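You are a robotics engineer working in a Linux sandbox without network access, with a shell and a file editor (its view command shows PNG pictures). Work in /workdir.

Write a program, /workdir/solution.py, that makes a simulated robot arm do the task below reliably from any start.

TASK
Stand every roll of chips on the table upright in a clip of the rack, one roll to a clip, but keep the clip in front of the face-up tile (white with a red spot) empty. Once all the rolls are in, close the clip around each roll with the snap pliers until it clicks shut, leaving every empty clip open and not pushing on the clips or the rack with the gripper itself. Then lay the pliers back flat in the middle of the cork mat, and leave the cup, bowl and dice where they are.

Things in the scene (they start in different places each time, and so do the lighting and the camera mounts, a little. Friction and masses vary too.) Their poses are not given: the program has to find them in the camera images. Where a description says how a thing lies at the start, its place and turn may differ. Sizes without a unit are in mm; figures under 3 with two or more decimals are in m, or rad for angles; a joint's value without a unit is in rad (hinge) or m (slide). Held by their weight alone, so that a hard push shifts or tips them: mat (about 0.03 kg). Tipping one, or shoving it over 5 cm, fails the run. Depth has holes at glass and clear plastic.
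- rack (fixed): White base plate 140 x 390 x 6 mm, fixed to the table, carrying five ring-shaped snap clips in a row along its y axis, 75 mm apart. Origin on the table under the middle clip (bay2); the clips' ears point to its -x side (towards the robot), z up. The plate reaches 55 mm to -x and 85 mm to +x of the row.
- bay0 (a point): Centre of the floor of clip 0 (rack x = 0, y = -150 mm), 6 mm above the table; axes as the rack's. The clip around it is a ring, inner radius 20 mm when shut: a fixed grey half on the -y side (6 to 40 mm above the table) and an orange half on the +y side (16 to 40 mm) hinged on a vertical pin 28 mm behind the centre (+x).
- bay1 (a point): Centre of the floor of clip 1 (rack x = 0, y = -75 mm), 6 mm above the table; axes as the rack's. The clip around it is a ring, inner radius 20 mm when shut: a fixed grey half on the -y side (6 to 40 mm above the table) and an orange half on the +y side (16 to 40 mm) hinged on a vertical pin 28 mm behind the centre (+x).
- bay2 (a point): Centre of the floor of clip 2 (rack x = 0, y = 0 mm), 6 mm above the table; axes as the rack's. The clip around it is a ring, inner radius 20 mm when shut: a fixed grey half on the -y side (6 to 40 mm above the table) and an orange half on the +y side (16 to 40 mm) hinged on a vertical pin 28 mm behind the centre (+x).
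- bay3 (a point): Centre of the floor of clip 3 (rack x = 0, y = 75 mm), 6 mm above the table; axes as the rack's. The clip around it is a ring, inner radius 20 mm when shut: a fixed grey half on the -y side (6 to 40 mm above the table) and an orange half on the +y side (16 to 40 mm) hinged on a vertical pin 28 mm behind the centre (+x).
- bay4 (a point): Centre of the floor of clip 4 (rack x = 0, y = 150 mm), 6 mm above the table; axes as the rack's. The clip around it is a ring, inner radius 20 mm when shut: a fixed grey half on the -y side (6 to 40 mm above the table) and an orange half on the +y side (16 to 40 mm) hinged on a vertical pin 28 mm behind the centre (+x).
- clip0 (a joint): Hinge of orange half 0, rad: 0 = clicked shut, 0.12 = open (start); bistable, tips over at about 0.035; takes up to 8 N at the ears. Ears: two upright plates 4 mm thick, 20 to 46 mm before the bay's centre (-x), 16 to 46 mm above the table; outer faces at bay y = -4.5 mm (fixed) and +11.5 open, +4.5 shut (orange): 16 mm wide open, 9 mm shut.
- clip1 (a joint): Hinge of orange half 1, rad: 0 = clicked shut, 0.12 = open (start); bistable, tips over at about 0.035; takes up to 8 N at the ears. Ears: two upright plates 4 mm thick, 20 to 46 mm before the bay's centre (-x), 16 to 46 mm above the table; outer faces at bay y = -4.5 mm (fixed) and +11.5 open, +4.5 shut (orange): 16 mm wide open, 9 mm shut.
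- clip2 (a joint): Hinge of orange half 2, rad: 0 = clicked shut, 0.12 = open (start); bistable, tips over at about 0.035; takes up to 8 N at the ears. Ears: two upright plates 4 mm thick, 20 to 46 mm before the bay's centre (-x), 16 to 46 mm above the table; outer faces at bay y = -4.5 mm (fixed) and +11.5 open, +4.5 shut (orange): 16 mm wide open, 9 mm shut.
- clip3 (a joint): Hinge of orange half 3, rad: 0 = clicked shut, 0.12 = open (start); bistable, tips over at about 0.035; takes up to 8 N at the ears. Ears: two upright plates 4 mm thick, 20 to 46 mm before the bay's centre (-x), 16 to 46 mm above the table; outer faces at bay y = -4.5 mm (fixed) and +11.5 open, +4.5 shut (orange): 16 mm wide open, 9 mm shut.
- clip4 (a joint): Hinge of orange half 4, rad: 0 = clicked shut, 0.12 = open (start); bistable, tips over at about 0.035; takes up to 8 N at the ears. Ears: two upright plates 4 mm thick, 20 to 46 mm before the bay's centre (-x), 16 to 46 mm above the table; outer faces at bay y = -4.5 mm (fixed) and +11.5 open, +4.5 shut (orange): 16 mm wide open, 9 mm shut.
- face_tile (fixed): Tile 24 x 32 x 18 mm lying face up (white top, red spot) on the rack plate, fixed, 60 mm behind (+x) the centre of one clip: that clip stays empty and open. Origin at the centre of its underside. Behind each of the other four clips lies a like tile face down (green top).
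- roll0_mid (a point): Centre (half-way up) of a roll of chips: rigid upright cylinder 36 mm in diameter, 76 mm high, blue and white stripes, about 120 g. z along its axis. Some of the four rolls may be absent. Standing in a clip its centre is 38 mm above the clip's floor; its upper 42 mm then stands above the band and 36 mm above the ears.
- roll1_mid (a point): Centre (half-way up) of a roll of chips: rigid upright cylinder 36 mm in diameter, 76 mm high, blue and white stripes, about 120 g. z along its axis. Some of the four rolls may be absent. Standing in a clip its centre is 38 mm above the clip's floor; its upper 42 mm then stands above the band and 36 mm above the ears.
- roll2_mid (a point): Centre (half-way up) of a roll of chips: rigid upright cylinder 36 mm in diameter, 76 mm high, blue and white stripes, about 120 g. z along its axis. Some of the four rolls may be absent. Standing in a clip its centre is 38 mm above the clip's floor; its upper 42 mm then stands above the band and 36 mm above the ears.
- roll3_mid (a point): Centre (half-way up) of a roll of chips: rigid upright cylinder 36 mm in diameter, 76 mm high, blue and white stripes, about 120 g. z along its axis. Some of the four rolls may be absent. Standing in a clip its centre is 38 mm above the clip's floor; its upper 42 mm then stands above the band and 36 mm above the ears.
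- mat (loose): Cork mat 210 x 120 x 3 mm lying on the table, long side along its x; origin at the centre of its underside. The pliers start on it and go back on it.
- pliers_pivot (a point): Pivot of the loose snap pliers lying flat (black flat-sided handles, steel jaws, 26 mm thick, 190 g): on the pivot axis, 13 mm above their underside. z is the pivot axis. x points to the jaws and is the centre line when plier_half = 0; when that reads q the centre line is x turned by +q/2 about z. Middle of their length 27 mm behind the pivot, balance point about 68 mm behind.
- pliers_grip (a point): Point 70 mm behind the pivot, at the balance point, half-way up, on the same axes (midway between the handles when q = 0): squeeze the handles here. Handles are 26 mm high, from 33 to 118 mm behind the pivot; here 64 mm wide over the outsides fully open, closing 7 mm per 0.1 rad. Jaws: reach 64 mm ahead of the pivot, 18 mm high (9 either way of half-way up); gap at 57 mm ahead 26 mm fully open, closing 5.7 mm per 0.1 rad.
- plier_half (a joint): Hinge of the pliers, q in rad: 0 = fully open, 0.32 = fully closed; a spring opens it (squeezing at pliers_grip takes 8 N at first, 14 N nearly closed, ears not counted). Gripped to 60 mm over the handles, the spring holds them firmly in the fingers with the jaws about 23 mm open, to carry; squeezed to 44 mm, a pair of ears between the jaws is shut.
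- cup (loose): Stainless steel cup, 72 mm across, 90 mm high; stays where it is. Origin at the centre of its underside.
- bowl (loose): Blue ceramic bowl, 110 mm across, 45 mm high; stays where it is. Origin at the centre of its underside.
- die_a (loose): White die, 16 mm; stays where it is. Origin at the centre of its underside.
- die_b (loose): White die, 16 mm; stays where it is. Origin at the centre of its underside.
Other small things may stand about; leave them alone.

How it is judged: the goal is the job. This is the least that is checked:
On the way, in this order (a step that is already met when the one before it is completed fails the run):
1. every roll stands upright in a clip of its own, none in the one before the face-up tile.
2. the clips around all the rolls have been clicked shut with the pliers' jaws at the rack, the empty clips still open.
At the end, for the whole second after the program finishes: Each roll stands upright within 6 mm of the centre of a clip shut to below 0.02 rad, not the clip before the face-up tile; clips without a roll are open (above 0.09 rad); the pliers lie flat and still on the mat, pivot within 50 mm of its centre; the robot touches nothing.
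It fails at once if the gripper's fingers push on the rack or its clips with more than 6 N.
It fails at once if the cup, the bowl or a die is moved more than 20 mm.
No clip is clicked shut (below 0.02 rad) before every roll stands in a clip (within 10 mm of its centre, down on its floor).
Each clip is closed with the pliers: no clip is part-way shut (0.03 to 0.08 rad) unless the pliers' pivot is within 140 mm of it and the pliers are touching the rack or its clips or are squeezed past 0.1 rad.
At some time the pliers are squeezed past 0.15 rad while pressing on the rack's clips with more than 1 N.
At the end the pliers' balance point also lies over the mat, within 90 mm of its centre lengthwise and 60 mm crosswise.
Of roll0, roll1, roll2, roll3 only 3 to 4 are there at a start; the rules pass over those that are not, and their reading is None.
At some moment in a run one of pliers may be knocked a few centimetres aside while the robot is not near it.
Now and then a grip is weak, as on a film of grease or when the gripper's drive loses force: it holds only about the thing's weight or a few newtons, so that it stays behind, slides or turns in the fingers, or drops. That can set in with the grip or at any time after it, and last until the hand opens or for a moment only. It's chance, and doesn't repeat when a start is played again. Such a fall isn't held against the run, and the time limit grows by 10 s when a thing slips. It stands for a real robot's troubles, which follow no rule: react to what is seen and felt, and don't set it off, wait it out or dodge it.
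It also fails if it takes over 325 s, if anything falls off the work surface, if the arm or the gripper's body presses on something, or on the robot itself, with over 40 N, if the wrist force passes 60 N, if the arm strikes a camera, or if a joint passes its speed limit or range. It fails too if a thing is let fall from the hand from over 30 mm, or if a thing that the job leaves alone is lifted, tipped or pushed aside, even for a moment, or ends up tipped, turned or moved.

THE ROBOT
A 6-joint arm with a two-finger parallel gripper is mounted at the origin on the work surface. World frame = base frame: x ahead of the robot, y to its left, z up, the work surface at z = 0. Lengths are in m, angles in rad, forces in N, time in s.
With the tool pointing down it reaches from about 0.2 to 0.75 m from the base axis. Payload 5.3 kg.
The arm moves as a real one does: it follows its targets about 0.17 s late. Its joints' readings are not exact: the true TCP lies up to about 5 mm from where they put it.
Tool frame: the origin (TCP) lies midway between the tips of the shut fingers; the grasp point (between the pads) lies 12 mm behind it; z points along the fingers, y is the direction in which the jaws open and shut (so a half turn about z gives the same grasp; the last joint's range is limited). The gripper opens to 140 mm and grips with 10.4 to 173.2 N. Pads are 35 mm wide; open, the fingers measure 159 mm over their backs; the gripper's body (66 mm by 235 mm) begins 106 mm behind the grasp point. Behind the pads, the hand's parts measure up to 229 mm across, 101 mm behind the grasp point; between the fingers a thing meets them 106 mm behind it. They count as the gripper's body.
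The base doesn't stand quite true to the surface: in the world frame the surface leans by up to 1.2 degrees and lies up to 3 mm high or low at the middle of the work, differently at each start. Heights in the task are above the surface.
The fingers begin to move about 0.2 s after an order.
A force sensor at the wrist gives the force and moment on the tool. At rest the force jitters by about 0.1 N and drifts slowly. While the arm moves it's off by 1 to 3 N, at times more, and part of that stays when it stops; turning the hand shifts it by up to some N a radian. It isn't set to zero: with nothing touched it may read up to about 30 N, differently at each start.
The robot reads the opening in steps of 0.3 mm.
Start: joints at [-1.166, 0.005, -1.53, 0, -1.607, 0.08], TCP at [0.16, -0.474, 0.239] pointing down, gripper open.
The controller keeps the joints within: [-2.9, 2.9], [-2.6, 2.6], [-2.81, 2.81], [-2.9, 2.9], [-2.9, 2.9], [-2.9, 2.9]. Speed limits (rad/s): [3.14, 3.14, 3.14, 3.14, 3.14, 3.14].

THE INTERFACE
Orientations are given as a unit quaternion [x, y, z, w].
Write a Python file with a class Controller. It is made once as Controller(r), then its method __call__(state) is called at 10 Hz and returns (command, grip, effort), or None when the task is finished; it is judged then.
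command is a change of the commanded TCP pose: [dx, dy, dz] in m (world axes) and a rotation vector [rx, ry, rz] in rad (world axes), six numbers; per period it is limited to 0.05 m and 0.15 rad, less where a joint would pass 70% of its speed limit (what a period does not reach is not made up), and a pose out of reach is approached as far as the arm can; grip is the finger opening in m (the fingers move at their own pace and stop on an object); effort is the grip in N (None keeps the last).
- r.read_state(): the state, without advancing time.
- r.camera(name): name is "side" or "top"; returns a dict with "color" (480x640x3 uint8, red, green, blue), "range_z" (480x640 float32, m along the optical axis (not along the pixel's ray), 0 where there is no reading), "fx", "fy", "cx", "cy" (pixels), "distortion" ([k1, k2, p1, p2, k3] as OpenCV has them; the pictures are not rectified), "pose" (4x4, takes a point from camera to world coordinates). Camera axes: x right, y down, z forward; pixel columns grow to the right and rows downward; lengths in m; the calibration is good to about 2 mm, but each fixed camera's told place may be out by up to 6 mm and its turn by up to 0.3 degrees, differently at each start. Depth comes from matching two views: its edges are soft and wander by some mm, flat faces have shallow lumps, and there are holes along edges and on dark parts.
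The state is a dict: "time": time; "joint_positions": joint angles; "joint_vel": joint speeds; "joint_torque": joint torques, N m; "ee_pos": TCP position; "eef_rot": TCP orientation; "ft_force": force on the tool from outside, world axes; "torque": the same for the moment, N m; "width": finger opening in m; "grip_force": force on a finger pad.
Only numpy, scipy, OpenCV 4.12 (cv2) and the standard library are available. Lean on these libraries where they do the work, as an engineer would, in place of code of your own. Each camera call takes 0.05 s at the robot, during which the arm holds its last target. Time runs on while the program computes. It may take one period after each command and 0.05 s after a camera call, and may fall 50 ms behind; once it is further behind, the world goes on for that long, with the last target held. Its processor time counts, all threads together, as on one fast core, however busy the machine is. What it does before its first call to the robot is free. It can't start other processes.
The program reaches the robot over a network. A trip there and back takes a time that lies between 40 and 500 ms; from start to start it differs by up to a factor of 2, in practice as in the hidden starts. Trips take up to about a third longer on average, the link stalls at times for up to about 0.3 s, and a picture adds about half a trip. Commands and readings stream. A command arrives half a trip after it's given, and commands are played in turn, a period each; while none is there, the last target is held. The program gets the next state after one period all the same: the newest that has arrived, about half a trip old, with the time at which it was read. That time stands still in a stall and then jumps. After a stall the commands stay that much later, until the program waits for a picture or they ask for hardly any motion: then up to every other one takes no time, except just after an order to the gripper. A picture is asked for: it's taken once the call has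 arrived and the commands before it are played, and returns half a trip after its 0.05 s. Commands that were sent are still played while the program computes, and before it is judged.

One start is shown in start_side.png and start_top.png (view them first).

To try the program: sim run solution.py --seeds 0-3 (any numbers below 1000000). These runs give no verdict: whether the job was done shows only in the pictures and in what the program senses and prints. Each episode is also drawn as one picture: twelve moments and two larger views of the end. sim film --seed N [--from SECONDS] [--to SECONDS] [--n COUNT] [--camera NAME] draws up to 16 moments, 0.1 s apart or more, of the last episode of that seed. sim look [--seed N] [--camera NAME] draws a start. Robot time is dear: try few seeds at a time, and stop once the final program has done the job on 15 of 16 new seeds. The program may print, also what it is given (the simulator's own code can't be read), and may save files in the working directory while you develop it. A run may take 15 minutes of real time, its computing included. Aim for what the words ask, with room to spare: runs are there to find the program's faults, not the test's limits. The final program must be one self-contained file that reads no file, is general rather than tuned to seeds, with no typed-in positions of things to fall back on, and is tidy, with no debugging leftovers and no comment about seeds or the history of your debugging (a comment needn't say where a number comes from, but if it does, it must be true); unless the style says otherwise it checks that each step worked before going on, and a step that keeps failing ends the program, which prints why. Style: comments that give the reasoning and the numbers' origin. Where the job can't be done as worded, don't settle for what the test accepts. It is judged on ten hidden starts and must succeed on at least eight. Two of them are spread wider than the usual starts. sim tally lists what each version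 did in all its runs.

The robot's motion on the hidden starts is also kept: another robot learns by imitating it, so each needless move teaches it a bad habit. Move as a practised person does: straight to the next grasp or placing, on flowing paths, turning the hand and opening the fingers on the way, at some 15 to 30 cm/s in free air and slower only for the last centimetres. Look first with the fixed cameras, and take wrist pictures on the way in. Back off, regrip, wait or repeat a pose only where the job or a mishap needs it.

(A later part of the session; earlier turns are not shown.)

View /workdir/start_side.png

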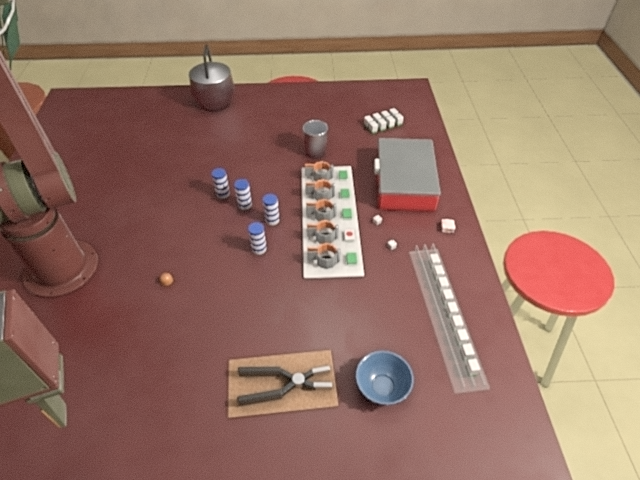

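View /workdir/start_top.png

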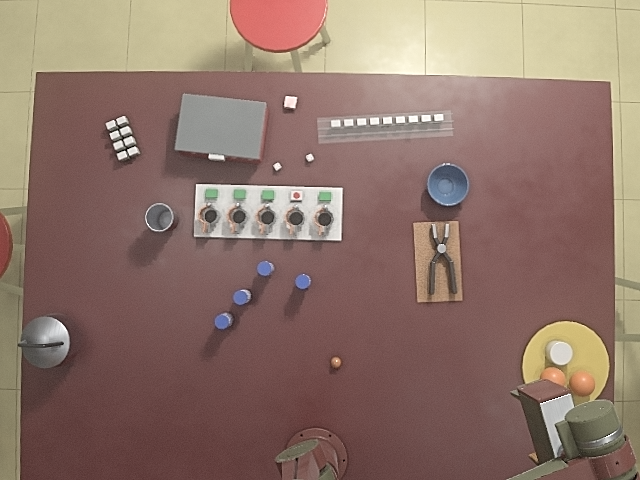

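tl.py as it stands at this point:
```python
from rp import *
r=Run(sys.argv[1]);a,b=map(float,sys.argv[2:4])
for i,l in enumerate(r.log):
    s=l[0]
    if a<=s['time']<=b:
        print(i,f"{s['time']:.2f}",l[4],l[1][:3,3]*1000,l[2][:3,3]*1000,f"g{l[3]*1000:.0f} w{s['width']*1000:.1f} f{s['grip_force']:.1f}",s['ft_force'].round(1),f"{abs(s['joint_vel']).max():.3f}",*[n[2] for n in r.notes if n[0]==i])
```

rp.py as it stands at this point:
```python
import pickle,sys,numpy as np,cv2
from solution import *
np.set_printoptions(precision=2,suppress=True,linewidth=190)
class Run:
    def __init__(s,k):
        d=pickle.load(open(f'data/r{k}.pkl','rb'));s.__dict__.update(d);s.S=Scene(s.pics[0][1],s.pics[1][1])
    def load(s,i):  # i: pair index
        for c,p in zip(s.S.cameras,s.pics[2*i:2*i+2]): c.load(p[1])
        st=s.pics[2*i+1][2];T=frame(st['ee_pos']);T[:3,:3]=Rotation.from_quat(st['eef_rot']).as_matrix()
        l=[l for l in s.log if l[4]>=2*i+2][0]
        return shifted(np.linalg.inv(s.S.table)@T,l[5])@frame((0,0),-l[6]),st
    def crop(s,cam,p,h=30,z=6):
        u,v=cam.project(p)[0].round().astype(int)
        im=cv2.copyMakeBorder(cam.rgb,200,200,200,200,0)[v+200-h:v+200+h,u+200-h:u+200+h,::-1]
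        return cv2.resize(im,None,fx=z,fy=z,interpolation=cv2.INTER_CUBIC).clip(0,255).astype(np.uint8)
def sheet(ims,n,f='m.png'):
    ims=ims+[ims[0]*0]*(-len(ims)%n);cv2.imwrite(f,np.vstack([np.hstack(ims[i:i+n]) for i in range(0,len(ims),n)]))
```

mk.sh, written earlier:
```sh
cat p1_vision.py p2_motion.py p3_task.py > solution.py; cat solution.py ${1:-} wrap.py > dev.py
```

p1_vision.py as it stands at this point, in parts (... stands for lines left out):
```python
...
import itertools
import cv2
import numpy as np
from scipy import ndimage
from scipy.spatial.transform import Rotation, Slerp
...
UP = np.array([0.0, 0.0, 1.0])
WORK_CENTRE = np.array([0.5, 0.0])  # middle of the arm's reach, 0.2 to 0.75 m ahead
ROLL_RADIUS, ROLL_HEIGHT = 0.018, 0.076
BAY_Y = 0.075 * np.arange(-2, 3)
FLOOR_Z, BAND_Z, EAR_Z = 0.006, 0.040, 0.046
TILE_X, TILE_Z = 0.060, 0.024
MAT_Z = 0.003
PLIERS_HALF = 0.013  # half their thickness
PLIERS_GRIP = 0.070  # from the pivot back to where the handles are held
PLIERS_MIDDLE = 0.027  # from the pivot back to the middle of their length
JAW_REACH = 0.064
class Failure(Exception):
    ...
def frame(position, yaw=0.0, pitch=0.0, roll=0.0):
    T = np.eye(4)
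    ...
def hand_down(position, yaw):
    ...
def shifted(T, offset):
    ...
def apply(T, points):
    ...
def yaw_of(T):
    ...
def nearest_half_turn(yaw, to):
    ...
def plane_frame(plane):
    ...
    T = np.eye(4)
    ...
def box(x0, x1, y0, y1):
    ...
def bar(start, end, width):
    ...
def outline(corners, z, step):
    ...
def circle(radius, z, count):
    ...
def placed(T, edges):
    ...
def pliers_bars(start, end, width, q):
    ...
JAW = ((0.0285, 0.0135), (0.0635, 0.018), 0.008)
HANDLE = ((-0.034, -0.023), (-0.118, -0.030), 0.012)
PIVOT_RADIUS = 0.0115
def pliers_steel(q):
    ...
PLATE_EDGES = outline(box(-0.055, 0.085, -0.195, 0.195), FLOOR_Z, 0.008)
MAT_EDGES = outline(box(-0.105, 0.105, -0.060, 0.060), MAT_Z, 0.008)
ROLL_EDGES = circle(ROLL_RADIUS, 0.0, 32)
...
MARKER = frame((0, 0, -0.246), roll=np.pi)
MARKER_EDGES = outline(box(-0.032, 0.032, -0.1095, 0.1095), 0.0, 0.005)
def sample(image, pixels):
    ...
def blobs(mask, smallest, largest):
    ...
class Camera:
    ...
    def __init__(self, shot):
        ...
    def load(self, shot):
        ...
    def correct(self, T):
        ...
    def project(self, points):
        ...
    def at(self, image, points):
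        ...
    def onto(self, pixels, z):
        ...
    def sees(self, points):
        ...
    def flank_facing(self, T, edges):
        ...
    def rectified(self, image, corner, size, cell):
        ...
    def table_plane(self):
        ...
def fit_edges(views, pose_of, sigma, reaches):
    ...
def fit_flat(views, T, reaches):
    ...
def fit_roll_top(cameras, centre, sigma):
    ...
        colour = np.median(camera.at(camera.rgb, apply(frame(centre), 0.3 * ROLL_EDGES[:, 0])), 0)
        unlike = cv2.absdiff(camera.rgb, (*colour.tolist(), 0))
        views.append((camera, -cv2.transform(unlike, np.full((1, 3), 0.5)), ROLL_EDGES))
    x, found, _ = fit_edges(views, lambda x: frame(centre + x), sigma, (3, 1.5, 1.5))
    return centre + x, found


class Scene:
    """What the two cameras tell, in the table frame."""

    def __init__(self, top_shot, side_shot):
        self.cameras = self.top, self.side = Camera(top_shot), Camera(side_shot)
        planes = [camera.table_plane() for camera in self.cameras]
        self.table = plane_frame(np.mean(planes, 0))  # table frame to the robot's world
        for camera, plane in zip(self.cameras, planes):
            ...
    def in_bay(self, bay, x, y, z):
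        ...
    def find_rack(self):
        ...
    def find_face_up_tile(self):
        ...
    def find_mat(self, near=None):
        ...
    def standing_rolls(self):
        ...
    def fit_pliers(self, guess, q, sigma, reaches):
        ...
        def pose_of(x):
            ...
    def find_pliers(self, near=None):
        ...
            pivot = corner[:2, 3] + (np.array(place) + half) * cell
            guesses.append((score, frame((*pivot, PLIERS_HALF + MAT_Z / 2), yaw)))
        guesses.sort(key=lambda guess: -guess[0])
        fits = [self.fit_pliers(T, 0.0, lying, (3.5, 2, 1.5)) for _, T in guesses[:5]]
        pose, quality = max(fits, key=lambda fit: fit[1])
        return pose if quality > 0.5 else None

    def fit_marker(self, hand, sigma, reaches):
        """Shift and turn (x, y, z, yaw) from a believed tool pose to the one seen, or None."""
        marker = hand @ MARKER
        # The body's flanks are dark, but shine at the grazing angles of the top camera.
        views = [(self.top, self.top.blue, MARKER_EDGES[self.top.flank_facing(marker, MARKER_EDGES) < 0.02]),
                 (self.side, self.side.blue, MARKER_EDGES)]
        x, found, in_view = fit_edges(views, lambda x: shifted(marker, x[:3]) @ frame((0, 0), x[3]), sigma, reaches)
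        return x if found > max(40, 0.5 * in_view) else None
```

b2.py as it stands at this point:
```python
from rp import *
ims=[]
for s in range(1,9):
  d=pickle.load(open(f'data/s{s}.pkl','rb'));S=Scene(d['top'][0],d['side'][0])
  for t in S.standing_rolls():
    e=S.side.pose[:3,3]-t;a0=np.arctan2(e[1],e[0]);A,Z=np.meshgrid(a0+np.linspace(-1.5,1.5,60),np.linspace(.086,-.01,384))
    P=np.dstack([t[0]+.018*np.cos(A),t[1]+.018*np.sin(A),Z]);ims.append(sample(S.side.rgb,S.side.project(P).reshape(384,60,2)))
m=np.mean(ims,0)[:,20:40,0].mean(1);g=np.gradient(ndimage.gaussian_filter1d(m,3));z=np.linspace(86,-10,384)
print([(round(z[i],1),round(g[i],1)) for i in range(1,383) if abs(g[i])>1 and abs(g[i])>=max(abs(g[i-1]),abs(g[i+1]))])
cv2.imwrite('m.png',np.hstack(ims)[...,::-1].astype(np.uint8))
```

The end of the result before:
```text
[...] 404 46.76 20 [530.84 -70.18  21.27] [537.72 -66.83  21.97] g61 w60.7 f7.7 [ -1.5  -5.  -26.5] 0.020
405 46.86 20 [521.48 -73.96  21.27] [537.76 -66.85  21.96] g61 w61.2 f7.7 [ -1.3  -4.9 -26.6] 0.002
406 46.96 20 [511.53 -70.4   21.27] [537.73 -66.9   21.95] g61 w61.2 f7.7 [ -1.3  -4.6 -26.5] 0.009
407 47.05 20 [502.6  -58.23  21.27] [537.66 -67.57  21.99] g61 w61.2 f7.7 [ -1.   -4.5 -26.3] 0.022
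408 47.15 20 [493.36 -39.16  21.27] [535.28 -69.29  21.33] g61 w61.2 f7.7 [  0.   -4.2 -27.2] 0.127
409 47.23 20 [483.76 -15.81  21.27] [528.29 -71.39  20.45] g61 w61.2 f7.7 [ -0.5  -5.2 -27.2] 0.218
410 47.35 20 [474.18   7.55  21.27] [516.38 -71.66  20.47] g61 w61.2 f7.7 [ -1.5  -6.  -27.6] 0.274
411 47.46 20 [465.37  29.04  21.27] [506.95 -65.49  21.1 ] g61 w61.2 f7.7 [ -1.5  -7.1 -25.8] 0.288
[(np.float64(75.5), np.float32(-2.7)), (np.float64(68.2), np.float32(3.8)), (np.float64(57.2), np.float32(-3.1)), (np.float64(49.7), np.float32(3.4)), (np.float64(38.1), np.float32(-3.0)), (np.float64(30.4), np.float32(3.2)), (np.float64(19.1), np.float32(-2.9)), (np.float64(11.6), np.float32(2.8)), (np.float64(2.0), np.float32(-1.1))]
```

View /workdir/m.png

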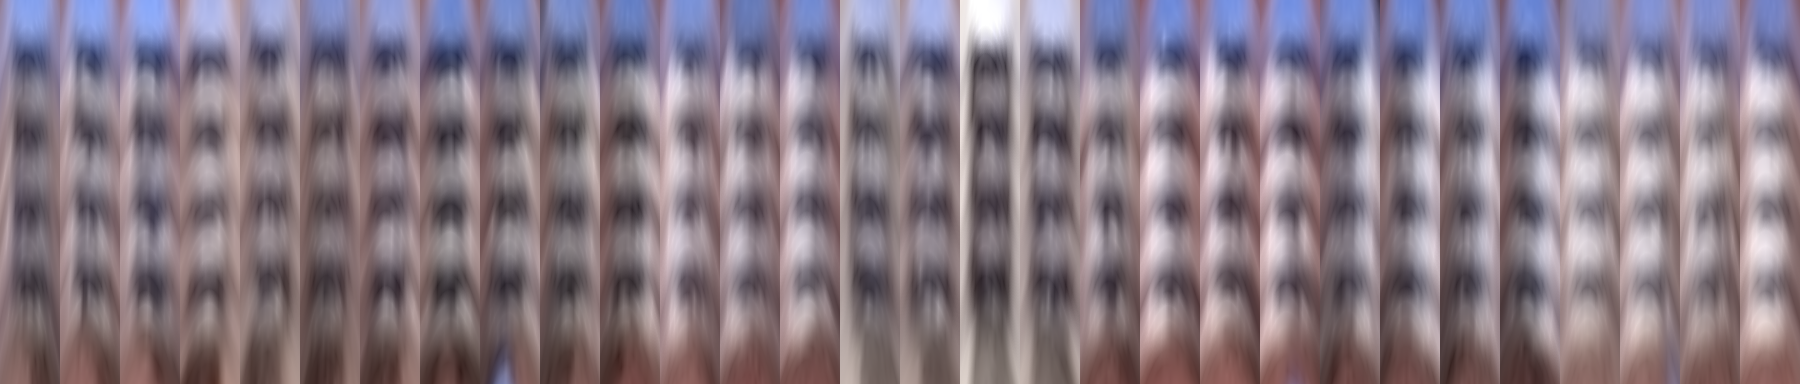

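```bash
cd /workdir; python3 tl.py 51215 18.9 21.3 | cut -c1-150; python3 - <<'E'
s=open('p1_vision.py').read()
s=s.replace('''class Scene:
''','''def stripe_edges(camera, roll):
    """Edges of a roll's stripes on the side that faces the camera; its frame is on its underside."""
    eye = apply(np.linalg.inv(roll), camera.pose[:3, 3])
    edges = []
    for middle in STRIPES:
        for side in (-1, 1):  # white lies below the lower edge of a blue band and above the upper one
            z = middle + side * STRIPE_WIDTH / 2
            ring = circle(ROLL_RADIUS, z, 24) * [[1], [side]]
            ring = placed(frame((0, 0), np.arctan2(eye[1], eye[0])), ring[ring[:, 0, 0] > 0.45 * ROLL_RADIUS])
            edges += list(ring) * (z < ROLL_HEIGHT - 0.002)
    return np.array(edges)


def fit_stripes(camera, roll, sigma):
    """Fit a roll to its stripes; sigma is for its shift and for its tilt about the gripped end."""
    gripped = frame((0, 0, ROLL_HEIGHT - 0.012))

    def pose_of(x):
        return shifted(roll, x[:3]) @ gripped @ frame((0, 0), 0, x[3], x[4]) @ np.linalg.inv(gripped)

    edges = stripe_edges(camera, roll)
    x, found, _ = fit_edges([(camera, (camera.red + camera.green) / 2, edges)], pose_of, sigma, (2, 1.5, 1))
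    return pose_of(x), found / len(edges)


class Scene:
''')
s=s.replace('''BAY_Y = ''','''STRIPES, STRIPE_WIDTH = 0.0153 + 0.019 * np.arange(4), 0.0076  # its blue bands, measured in pictures
BAY_Y = ''',1)
s=s.replace('''    def fit_marker(self, hand, sigma, reaches):
        """Shift and turn (x, y, z, yaw) from a believed tool pose to the one seen, or None."""
        marker = hand @ MARKER
''','''    def fit_marker(self, hands, sigma, reaches):
        """Shift and turn (x, y, z, yaw) from the tool pose believed at each picture to the one seen, or None."""
        marker = hands[1] @ MARKER
''')
s=s.replace('''        views = [(self.top, self.top.blue, MARKER_EDGES[self.top.flank_facing(marker, MARKER_EDGES) < 0.02]),
''','''        from_above = MARKER_EDGES[self.top.flank_facing(marker, MARKER_EDGES) < 0.02]
        views = [(self.top, self.top.blue, placed(np.linalg.inv(marker) @ hands[0] @ MARKER, from_above)),
''')
open('p1_vision.py','w').write(s)
E
sh mk.sh; cat >> rp.py <<'E'
def raw(r,st):
    T=frame(st['ee_pos']);T[:3,:3]=Rotation.from_quat(st['eef_rot']).as_matrix();return np.linalg.inv(r.S.table)@T
E
cat > b3.py <<'E'
from rp import *
E=[]
for s in range(1,9):
  d=pickle.load(open(f'data/s{s}.pkl','rb'));S=Scene(d['top'][0],d['side'][0])
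  for t in S.standing_rolls():
    T,q=fit_stripes(S.side,frame(t[:2]),(.005,.005,1e-5,1e-5,1e-5));T2,q2=fit_stripes(S.side,frame(t[:2]),(.005,.005,1e-5,.1,.1))
    E.append(np.r_[(T[:2,3]-t[:2])*1000,q,(T2[:2,3]-t[:2])*1000,T2[:2,2]*100])
E=np.array(E);print(E.mean(0),E.std(0),E.min(0))
for k in sys.argv[1:]:
  r=Run(k);sh=np.zeros(3)
  for i in range(1,len(r.pics)//2):
    T,st=r.load(i);H=[raw(r,p[2]) for p in r.pics[2*i:2*i+2]]
    x=r.S.fit_marker(H,(.01,.01,.01,.02),(9,3,1.5))
    if x is None: print(k,i,None);continue
    o=''
    if .03<st['width']<.04:
        ex=frame(H[1][:3,3]+x[:3]+UP*(ROLL_BITE-ROLL_HEIGHT))
        for sl in(0,.006,.012):
          T2,q=fit_stripes(r.S.side,shifted(ex,-UP*sl),(.004,1e-5,.005,.05,.05));o+=f' | {(T2[:3,3]-ex[:3,3])*1000} {T2[:2,2]} {q:.2f}'
    print(k,i,H[1][:3,3].round(2),x*1000,o)
E
python3 b3.py 51215 49120
```

```text
160 18.97 8 [493.91 127.24  99.61] [590.73 194.14  98.25] g62 w61.2 f0.0 [  3.5 -15.2  -5.9] 0.387
161 19.08 8 [484.38 120.68  91.93] [573.57 182.35 105.59] g62 w62.0 f0.0 [  3.5 -16.2  -7.2] 0.571
162 19.17 8 [482.83 119.61  80.23] [555.54 170.53 107.91] g62 w62.0 f0.0 [  1.6 -17.5  -6.8] 0.668
163 19.29 8 [482.83 119.61  68.13] [528.39 152.21 108.5 ] g62 w62.0 f0.0 [  1.8 -16.9  -7.8] 0.667
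164 19.38 8 [482.83 119.61  59.06] [511.06 140.32 106.64] g62 w62.0 f0.0 [  1.3 -17.6  -6.7] 0.590
165 19.49 8 [482.83 119.61  53.02] [495.33 129.57 101.34] g62 w62.0 f0.0 [  0.1 -17.7  -6.4] 0.441
166 19.57 8 [482.83 119.61  51.  ] [488.33 124.77  94.55] g62 w62.0 f0.0 [  0.7 -17.2  -6.8] 0.316
167 19.68 8 [482.83 119.61  51.  ] [484.81 122.12  82.57] g20 w62.0 f0.0 [  0.4 -17.2  -8.5] 0.268
168 19.77 8 [482.83 119.61  51.  ] [484.23 121.22  73.6 ] g20 w62.0 f0.0 [  2.2 -17.6  -8.2] 0.227
169 19.88 8 [482.83 119.61  51.  ] [484.29 120.8   65.54] g20 w62.0 f0.0 [  2.  -16.6  -7.7] 0.165
170 19.99 8 [482.83 119.61  51.  ] [483.68 120.26  57.89] g20 w62.0 f0.0 [  1.4 -16.8  -8.1] 0.082
171 20.09 8 [482.83 119.61  51.  ] [483.32 119.98  54.45] g20 w62.0 f0.0 [  1.5 -16.5  -8.1] 0.032
172 20.14 8 [482.83 119.61  51.  ] [483.23 119.87  53.53] g20 w59.9 f0.0 [  1.5 -16.6  -7.6] 0.020
173 20.29 8 [482.83 119.61  53.01] [483.17 119.57  52.37] g20 w35.5 f18.0 [ -0.1 -15.7  -1. ] 0.012
174 20.35 8 [482.89 119.59  59.05] [483.2  119.48  52.38] g20 w35.5 f18.0 [  0.4 -15.5  -0.1] 0.001
175 20.49 8 [484.51 118.89  71.97] [483.1  119.41  52.11] g20 w35.5 f18.0 [  2.1 -16.9  -6.2] 0.007
176 20.59 8 [491.72 115.81  88.14] [483.02 119.41  51.9 ] g20 w35.5 f18.0 [  2.4 -16.8  -6. ] 0.003
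177 20.68 8 [506.64 109.41 101.38] [483.05 119.39  51.9 ] g20 w35.5 f18.0 [  2.5 -16.6  -6.1] 0.001
178 20.78 8 [527.56 100.44 109.17] [483.06 119.42  51.94] g20 w35.5 f18.0 [  4.5 -16.4  -7.4] 0.025
179 20.88 8 [551.41  90.22 112.16] [480.82 118.26  55.26] g20 w35.5 f18.0 [ -0.3 -17.3 -11.3] 0.236
180 20.99 8 [576.37  79.53 112.37] [485.05 116.71  70.16] g20 w35.2 f18.0 [  0.4 -15.8 -11. ] 0.350
181 21.05 8 [576.37  79.53 112.37] [490.97 115.27  80.98] g62 w27.0 f0.0 [  0.6 -16.3  -6.7] 0.440 the roll is lost from the fingers
182 21.16 8 [576.37  79.53 112.37] [507.02 110.24  98.3 ] g62 w20.7 f0.0 [  1.  -15.6  -6.8] 0.547
183 21.28 10 [576.34  79.49 114.37] [576.4   79.08 113.03] g62 w20.1 f0.0 [  1.6 -16.3  -7.2] 0.623
Traceback (most recent call last):
  File "/workdir/b3.py", line 6, in <module>
    T,q=fit_stripes(S.side,frame(t[:2]),(.005,.005,1e-5,1e-5,1e-5));T2,q2=fit_stripes(S.side,frame(t[:2]),(.005,.005,1e-5,.1,.1))
        ~~~~~~~~~~~^^^^^^^^^^^^^^^^^^^^^^^^^^^^^^^^^^^^^^^^^^^^^^^^
  File "/workdir/solution.py", line 297, in fit_stripes
    edges = stripe_edges(camera, roll)
  File "/workdir/solution.py", line 286, in stripe_edges
    edges += list(ring) * (z < ROLL_HEIGHT - 0.002)
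             ~~~~~~~~~~~^~~~~~~~~~~~~~~~~~~~~~~~~~~
TypeError: can't multiply sequence by non-int of type 'numpy.bool'
```

```bash
cd /workdir; python3 - <<'E'
s=open('p1_vision.py').read()
a=s.index("    edges = []\n    for middle");b=s.index("def fit_stripes")
s=s[:a]+'''    # White lies below the lower edge of each blue band, and above the upper edge of all but the top one.
    rings = [circle(ROLL_RADIUS, z - STRIPE_WIDTH / 2, 24) * [[1], [-1]] for z in STRIPES]
    rings += [circle(ROLL_RADIUS, z + STRIPE_WIDTH / 2, 24) for z in STRIPES[:-1]]
    edges = np.vstack(rings)
    return placed(frame((0, 0), np.arctan2(eye[1], eye[0])), edges[edges[:, 0, 0] > 0.45 * ROLL_RADIUS])


'''+s[b:]
open('p1_vision.py','w').write(s)
E
sh mk.sh;python3 b3.py 51215 49120
```

```text
[ 0.12  0.15  0.96  0.01  0.17  0.19 -0.05] [0.4  0.36 0.04 0.63 0.67 0.94 0.97] [-0.64 -0.8   0.78 -1.34 -0.93 -1.42 -1.91]
51215 1 [ 0.52 -0.13  0.11] [ -0.66   1.4   -2.04 -14.58] 
51215 2 [0.62 0.13 0.11] [ 0.21 -1.39 -0.48 -6.81]  | [ 1.71  0.65 -0.19] [-0.01 -0.01] 0.94 | [ 1.71  0.71 -0.28] [-0.01 -0.01] 0.94 | [  1.34   0.77 -18.75] [-0.   -0.01] 0.83
51215 3 [0.6  0.2  0.11] [ 0.24  1.51 -2.08 -9.7 ]  | [ 1.55  0.22 -3.54] [-0. -0.] 0.95 | [ 1.55  0.31 -3.65] [-0. -0.] 0.95 | [ 1.55  0.37 -3.74] [-0.   -0.01] 0.97
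51215 4 [0.58 0.08 0.12] [ -3.57   2.86  -3.17 -11.77] 
51215 5 [ 0.26 -0.33  0.2 ] [ -1.15   1.86  -1.06 -14.42] 
51215 6 [0.64 0.05 0.11] [-0.85  1.81 -2.91 -7.56]  | [ 1.22 -0.16 -0.45] [0. 0.] 0.90 | [ 1.24  0.03 -0.6 ] [ 0. -0.] 0.90 | [  0.92   0.57 -19.41] [ 0.01 -0.01] 0.78
51215 7 [0.63 0.05 0.12] [-0.13 -0.2  -1.71 -9.99]  | [-0.3   0.02  0.45] [ 0.02 -0.  ] 0.94 | [-0.3   0.17  0.32] [ 0.02 -0.  ] 0.94 | [ -1.37   0.42 -18.35] [ 0.03 -0.01] 0.75
51215 8 [0.63 0.05 0.12] [ -0.14  -0.38  -1.78 -10.91]  | [-1.97 -0.45  1.49] [0.04 0.01] 0.94 | [-1.91 -0.32  1.36] [0.04 0.  ] 0.94 | [ -2.36   0.47 -17.48] [ 0.03 -0.01] 0.81
51215 9 [0.63 0.05 0.11] [ -0.18   0.08  -2.15 -13.15]  | [-2.13 -0.27  1.79] [0.04 0.  ] 0.86 | [-2.01 -0.13  1.59] [0.04 0.  ] 0.86 | [ -3.41   0.78 -17.05] [ 0.04 -0.01] 0.76
51215 10 [0.63 0.05 0.11] [-0.32 -0.38 -2.14 -7.96]  | [-2.55 -0.5   2.91] [0.05 0.01] 0.73 | [-2.58 -0.14  2.72] [0.05 0.  ] 0.68 | [ -3.97   0.55 -15.82] [ 0.04 -0.01] 0.67
51215 11 [0.63 0.05 0.11] [ -0.24  -0.14  -1.98 -10.47] 
51215 12 [ 0.26 -0.33  0.2 ] [ -0.99   1.77  -0.42 -19.44] 
51215 13 [0.26 0.33 0.2 ] [ 4.52 -2.88  1.31 -9.42] 
49120 1 [ 0.49 -0.12  0.11] [  6.99  -1.14   1.54 -18.78] 
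49120 2 [0.62 0.14 0.11] [ 7.55 -2.02  4.25  4.95]  | [ 1.87 -0.91  6.88] [-0.01  0.01] 0.81 | [  1.71  -1.83 -12.39] [-0.    0.03] 0.92 | [  1.71  -1.81 -12.52] [-0.    0.03] 0.92
49120 3 [0.62 0.14 0.12] [ 7.51 -1.87  1.57 -6.69]  | [ 0.99 -1.38  9.81] [0.01 0.02] 0.83 | [ 0.36 -2.85 -9.56] [0.01 0.04] 0.95 | [ 0.34 -2.75 -9.67] [0.01 0.04] 0.95
49120 4 [0.62 0.14 0.12] [ 7.62 -1.57  1.8  -2.24]  | [ 0.81 -1.74 -9.38] [0.   0.03] 0.89 | [ 1.   -1.93 -9.68] [0.   0.03] 0.90 | [ 0.87 -1.86 -9.81] [0.   0.03] 0.92
49120 5 [0.57 0.28 0.11] [  6.79  -1.45   1.71 -11.98]  | [ 2.44  0.4  -1.99] [-0.   -0.01] 0.95 | [ 2.46  0.47 -2.09] [-0.   -0.01] 0.94 | [-10.56   0.45 -15.61] [ 0.01 -0.01] 0.30
49120 6 [0.6  0.21 0.11] [ 8.26 -0.43  2.15 -9.66]  | [ 1.03  0.35 -1.72] [-0.01 -0.01] 0.90 | [ 1.02  0.47 -1.84] [-0.01 -0.01] 0.90 | [  1.12  -0.84 -20.45] [-0.    0.01] 0.84
49120 7 [ 0.68 -0.    0.11] [  5.58   0.71  -1.23 -10.66]  | [3.06 0.32 0.75] [-0.01 -0.  ] 0.87 | [3.11 0.51 0.57] [-0.01 -0.01] 0.89 | [  3.07   0.19 -17.95] [-0.01 -0.  ] 0.71
49120 8 [ 0.42 -0.24  0.06] [  6.23  -0.31   2.79 -13.36] 
49120 9 [ 0.5  -0.07  0.02] [ 7.06 -0.36  1.9  -9.87] 
49120 10 [0.44 0.06 0.02] [  7.95  -0.     1.39 -10.6 ] 
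49120 11 [0.41 0.13 0.02] [  9.2   -3.44   3.45 -10.32] 
49120 12 [0.38 0.2  0.02] [ 10.26  -3.78   1.91 -11.69] 
49120 13 [ 0.42 -0.24  0.07] [  6.16  -0.81   1.89 -10.76]
```

```bash
cd /workdir; cat > b4.py <<'E'
from rp import *
r=Run('49120');ims=[]
for i in (8,9,10,11,12,13):
    r.load(i)
    for c in r.S.cameras:
        ims.append(c.rectified(c.rgb,r.S.rack@frame((-.15,.2,.046),0,0,np.pi),(380,800),.0005)[...,::-1].clip(0,255).astype(np.uint8))
sheet(ims[:4]+ims[-4:]+ims[4:6],5)
r=Run('51215');r.load(12);p=r.S.in_bay(2,.05,.03,.04)
sheet([r.crop(c,p,35,10) for c in r.S.cameras],2,'m2.png')
E
python3 b4.py
```

View /workdir/m.png

View /workdir/m2.png

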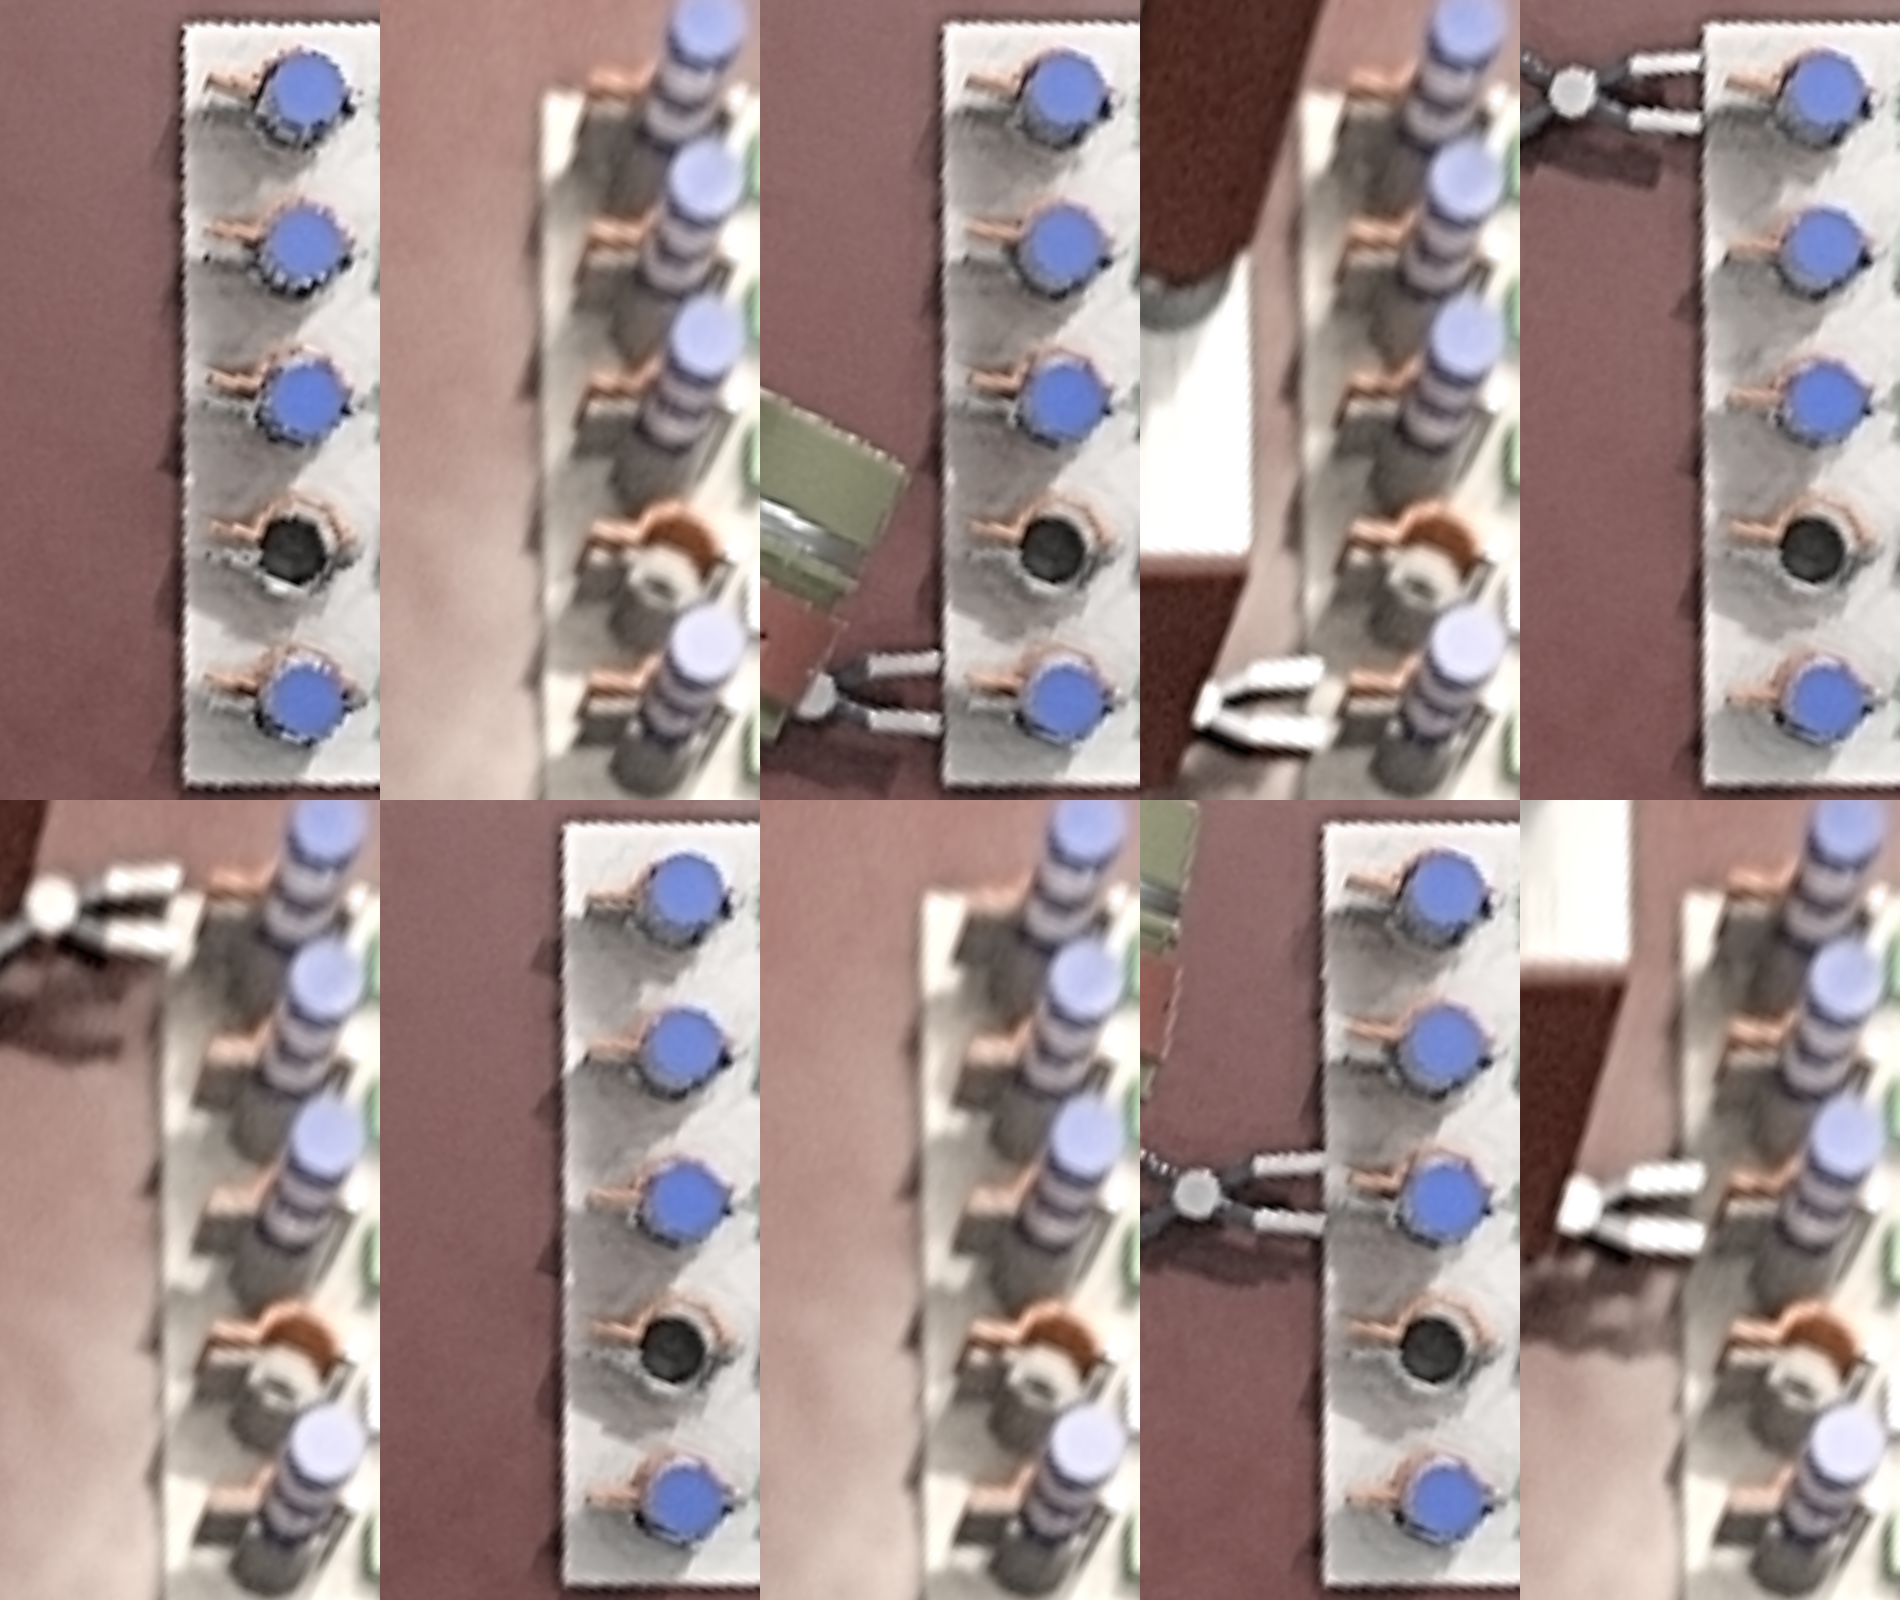

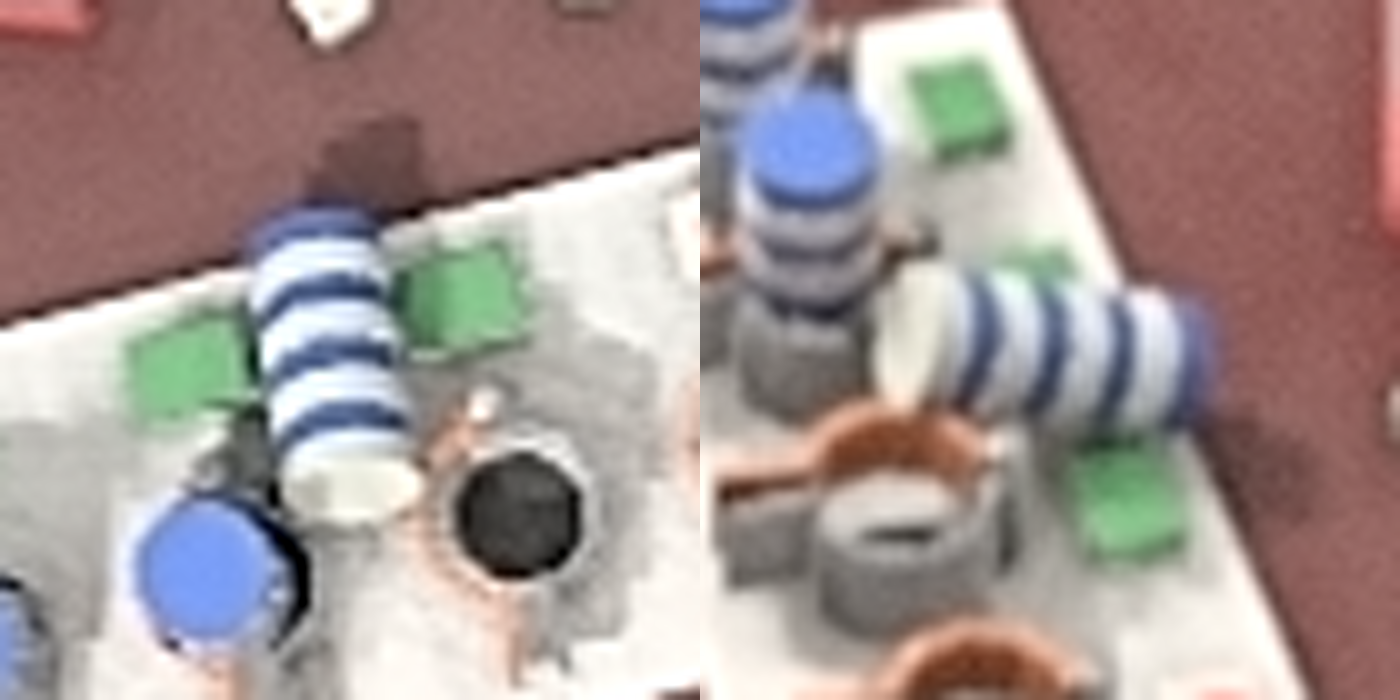

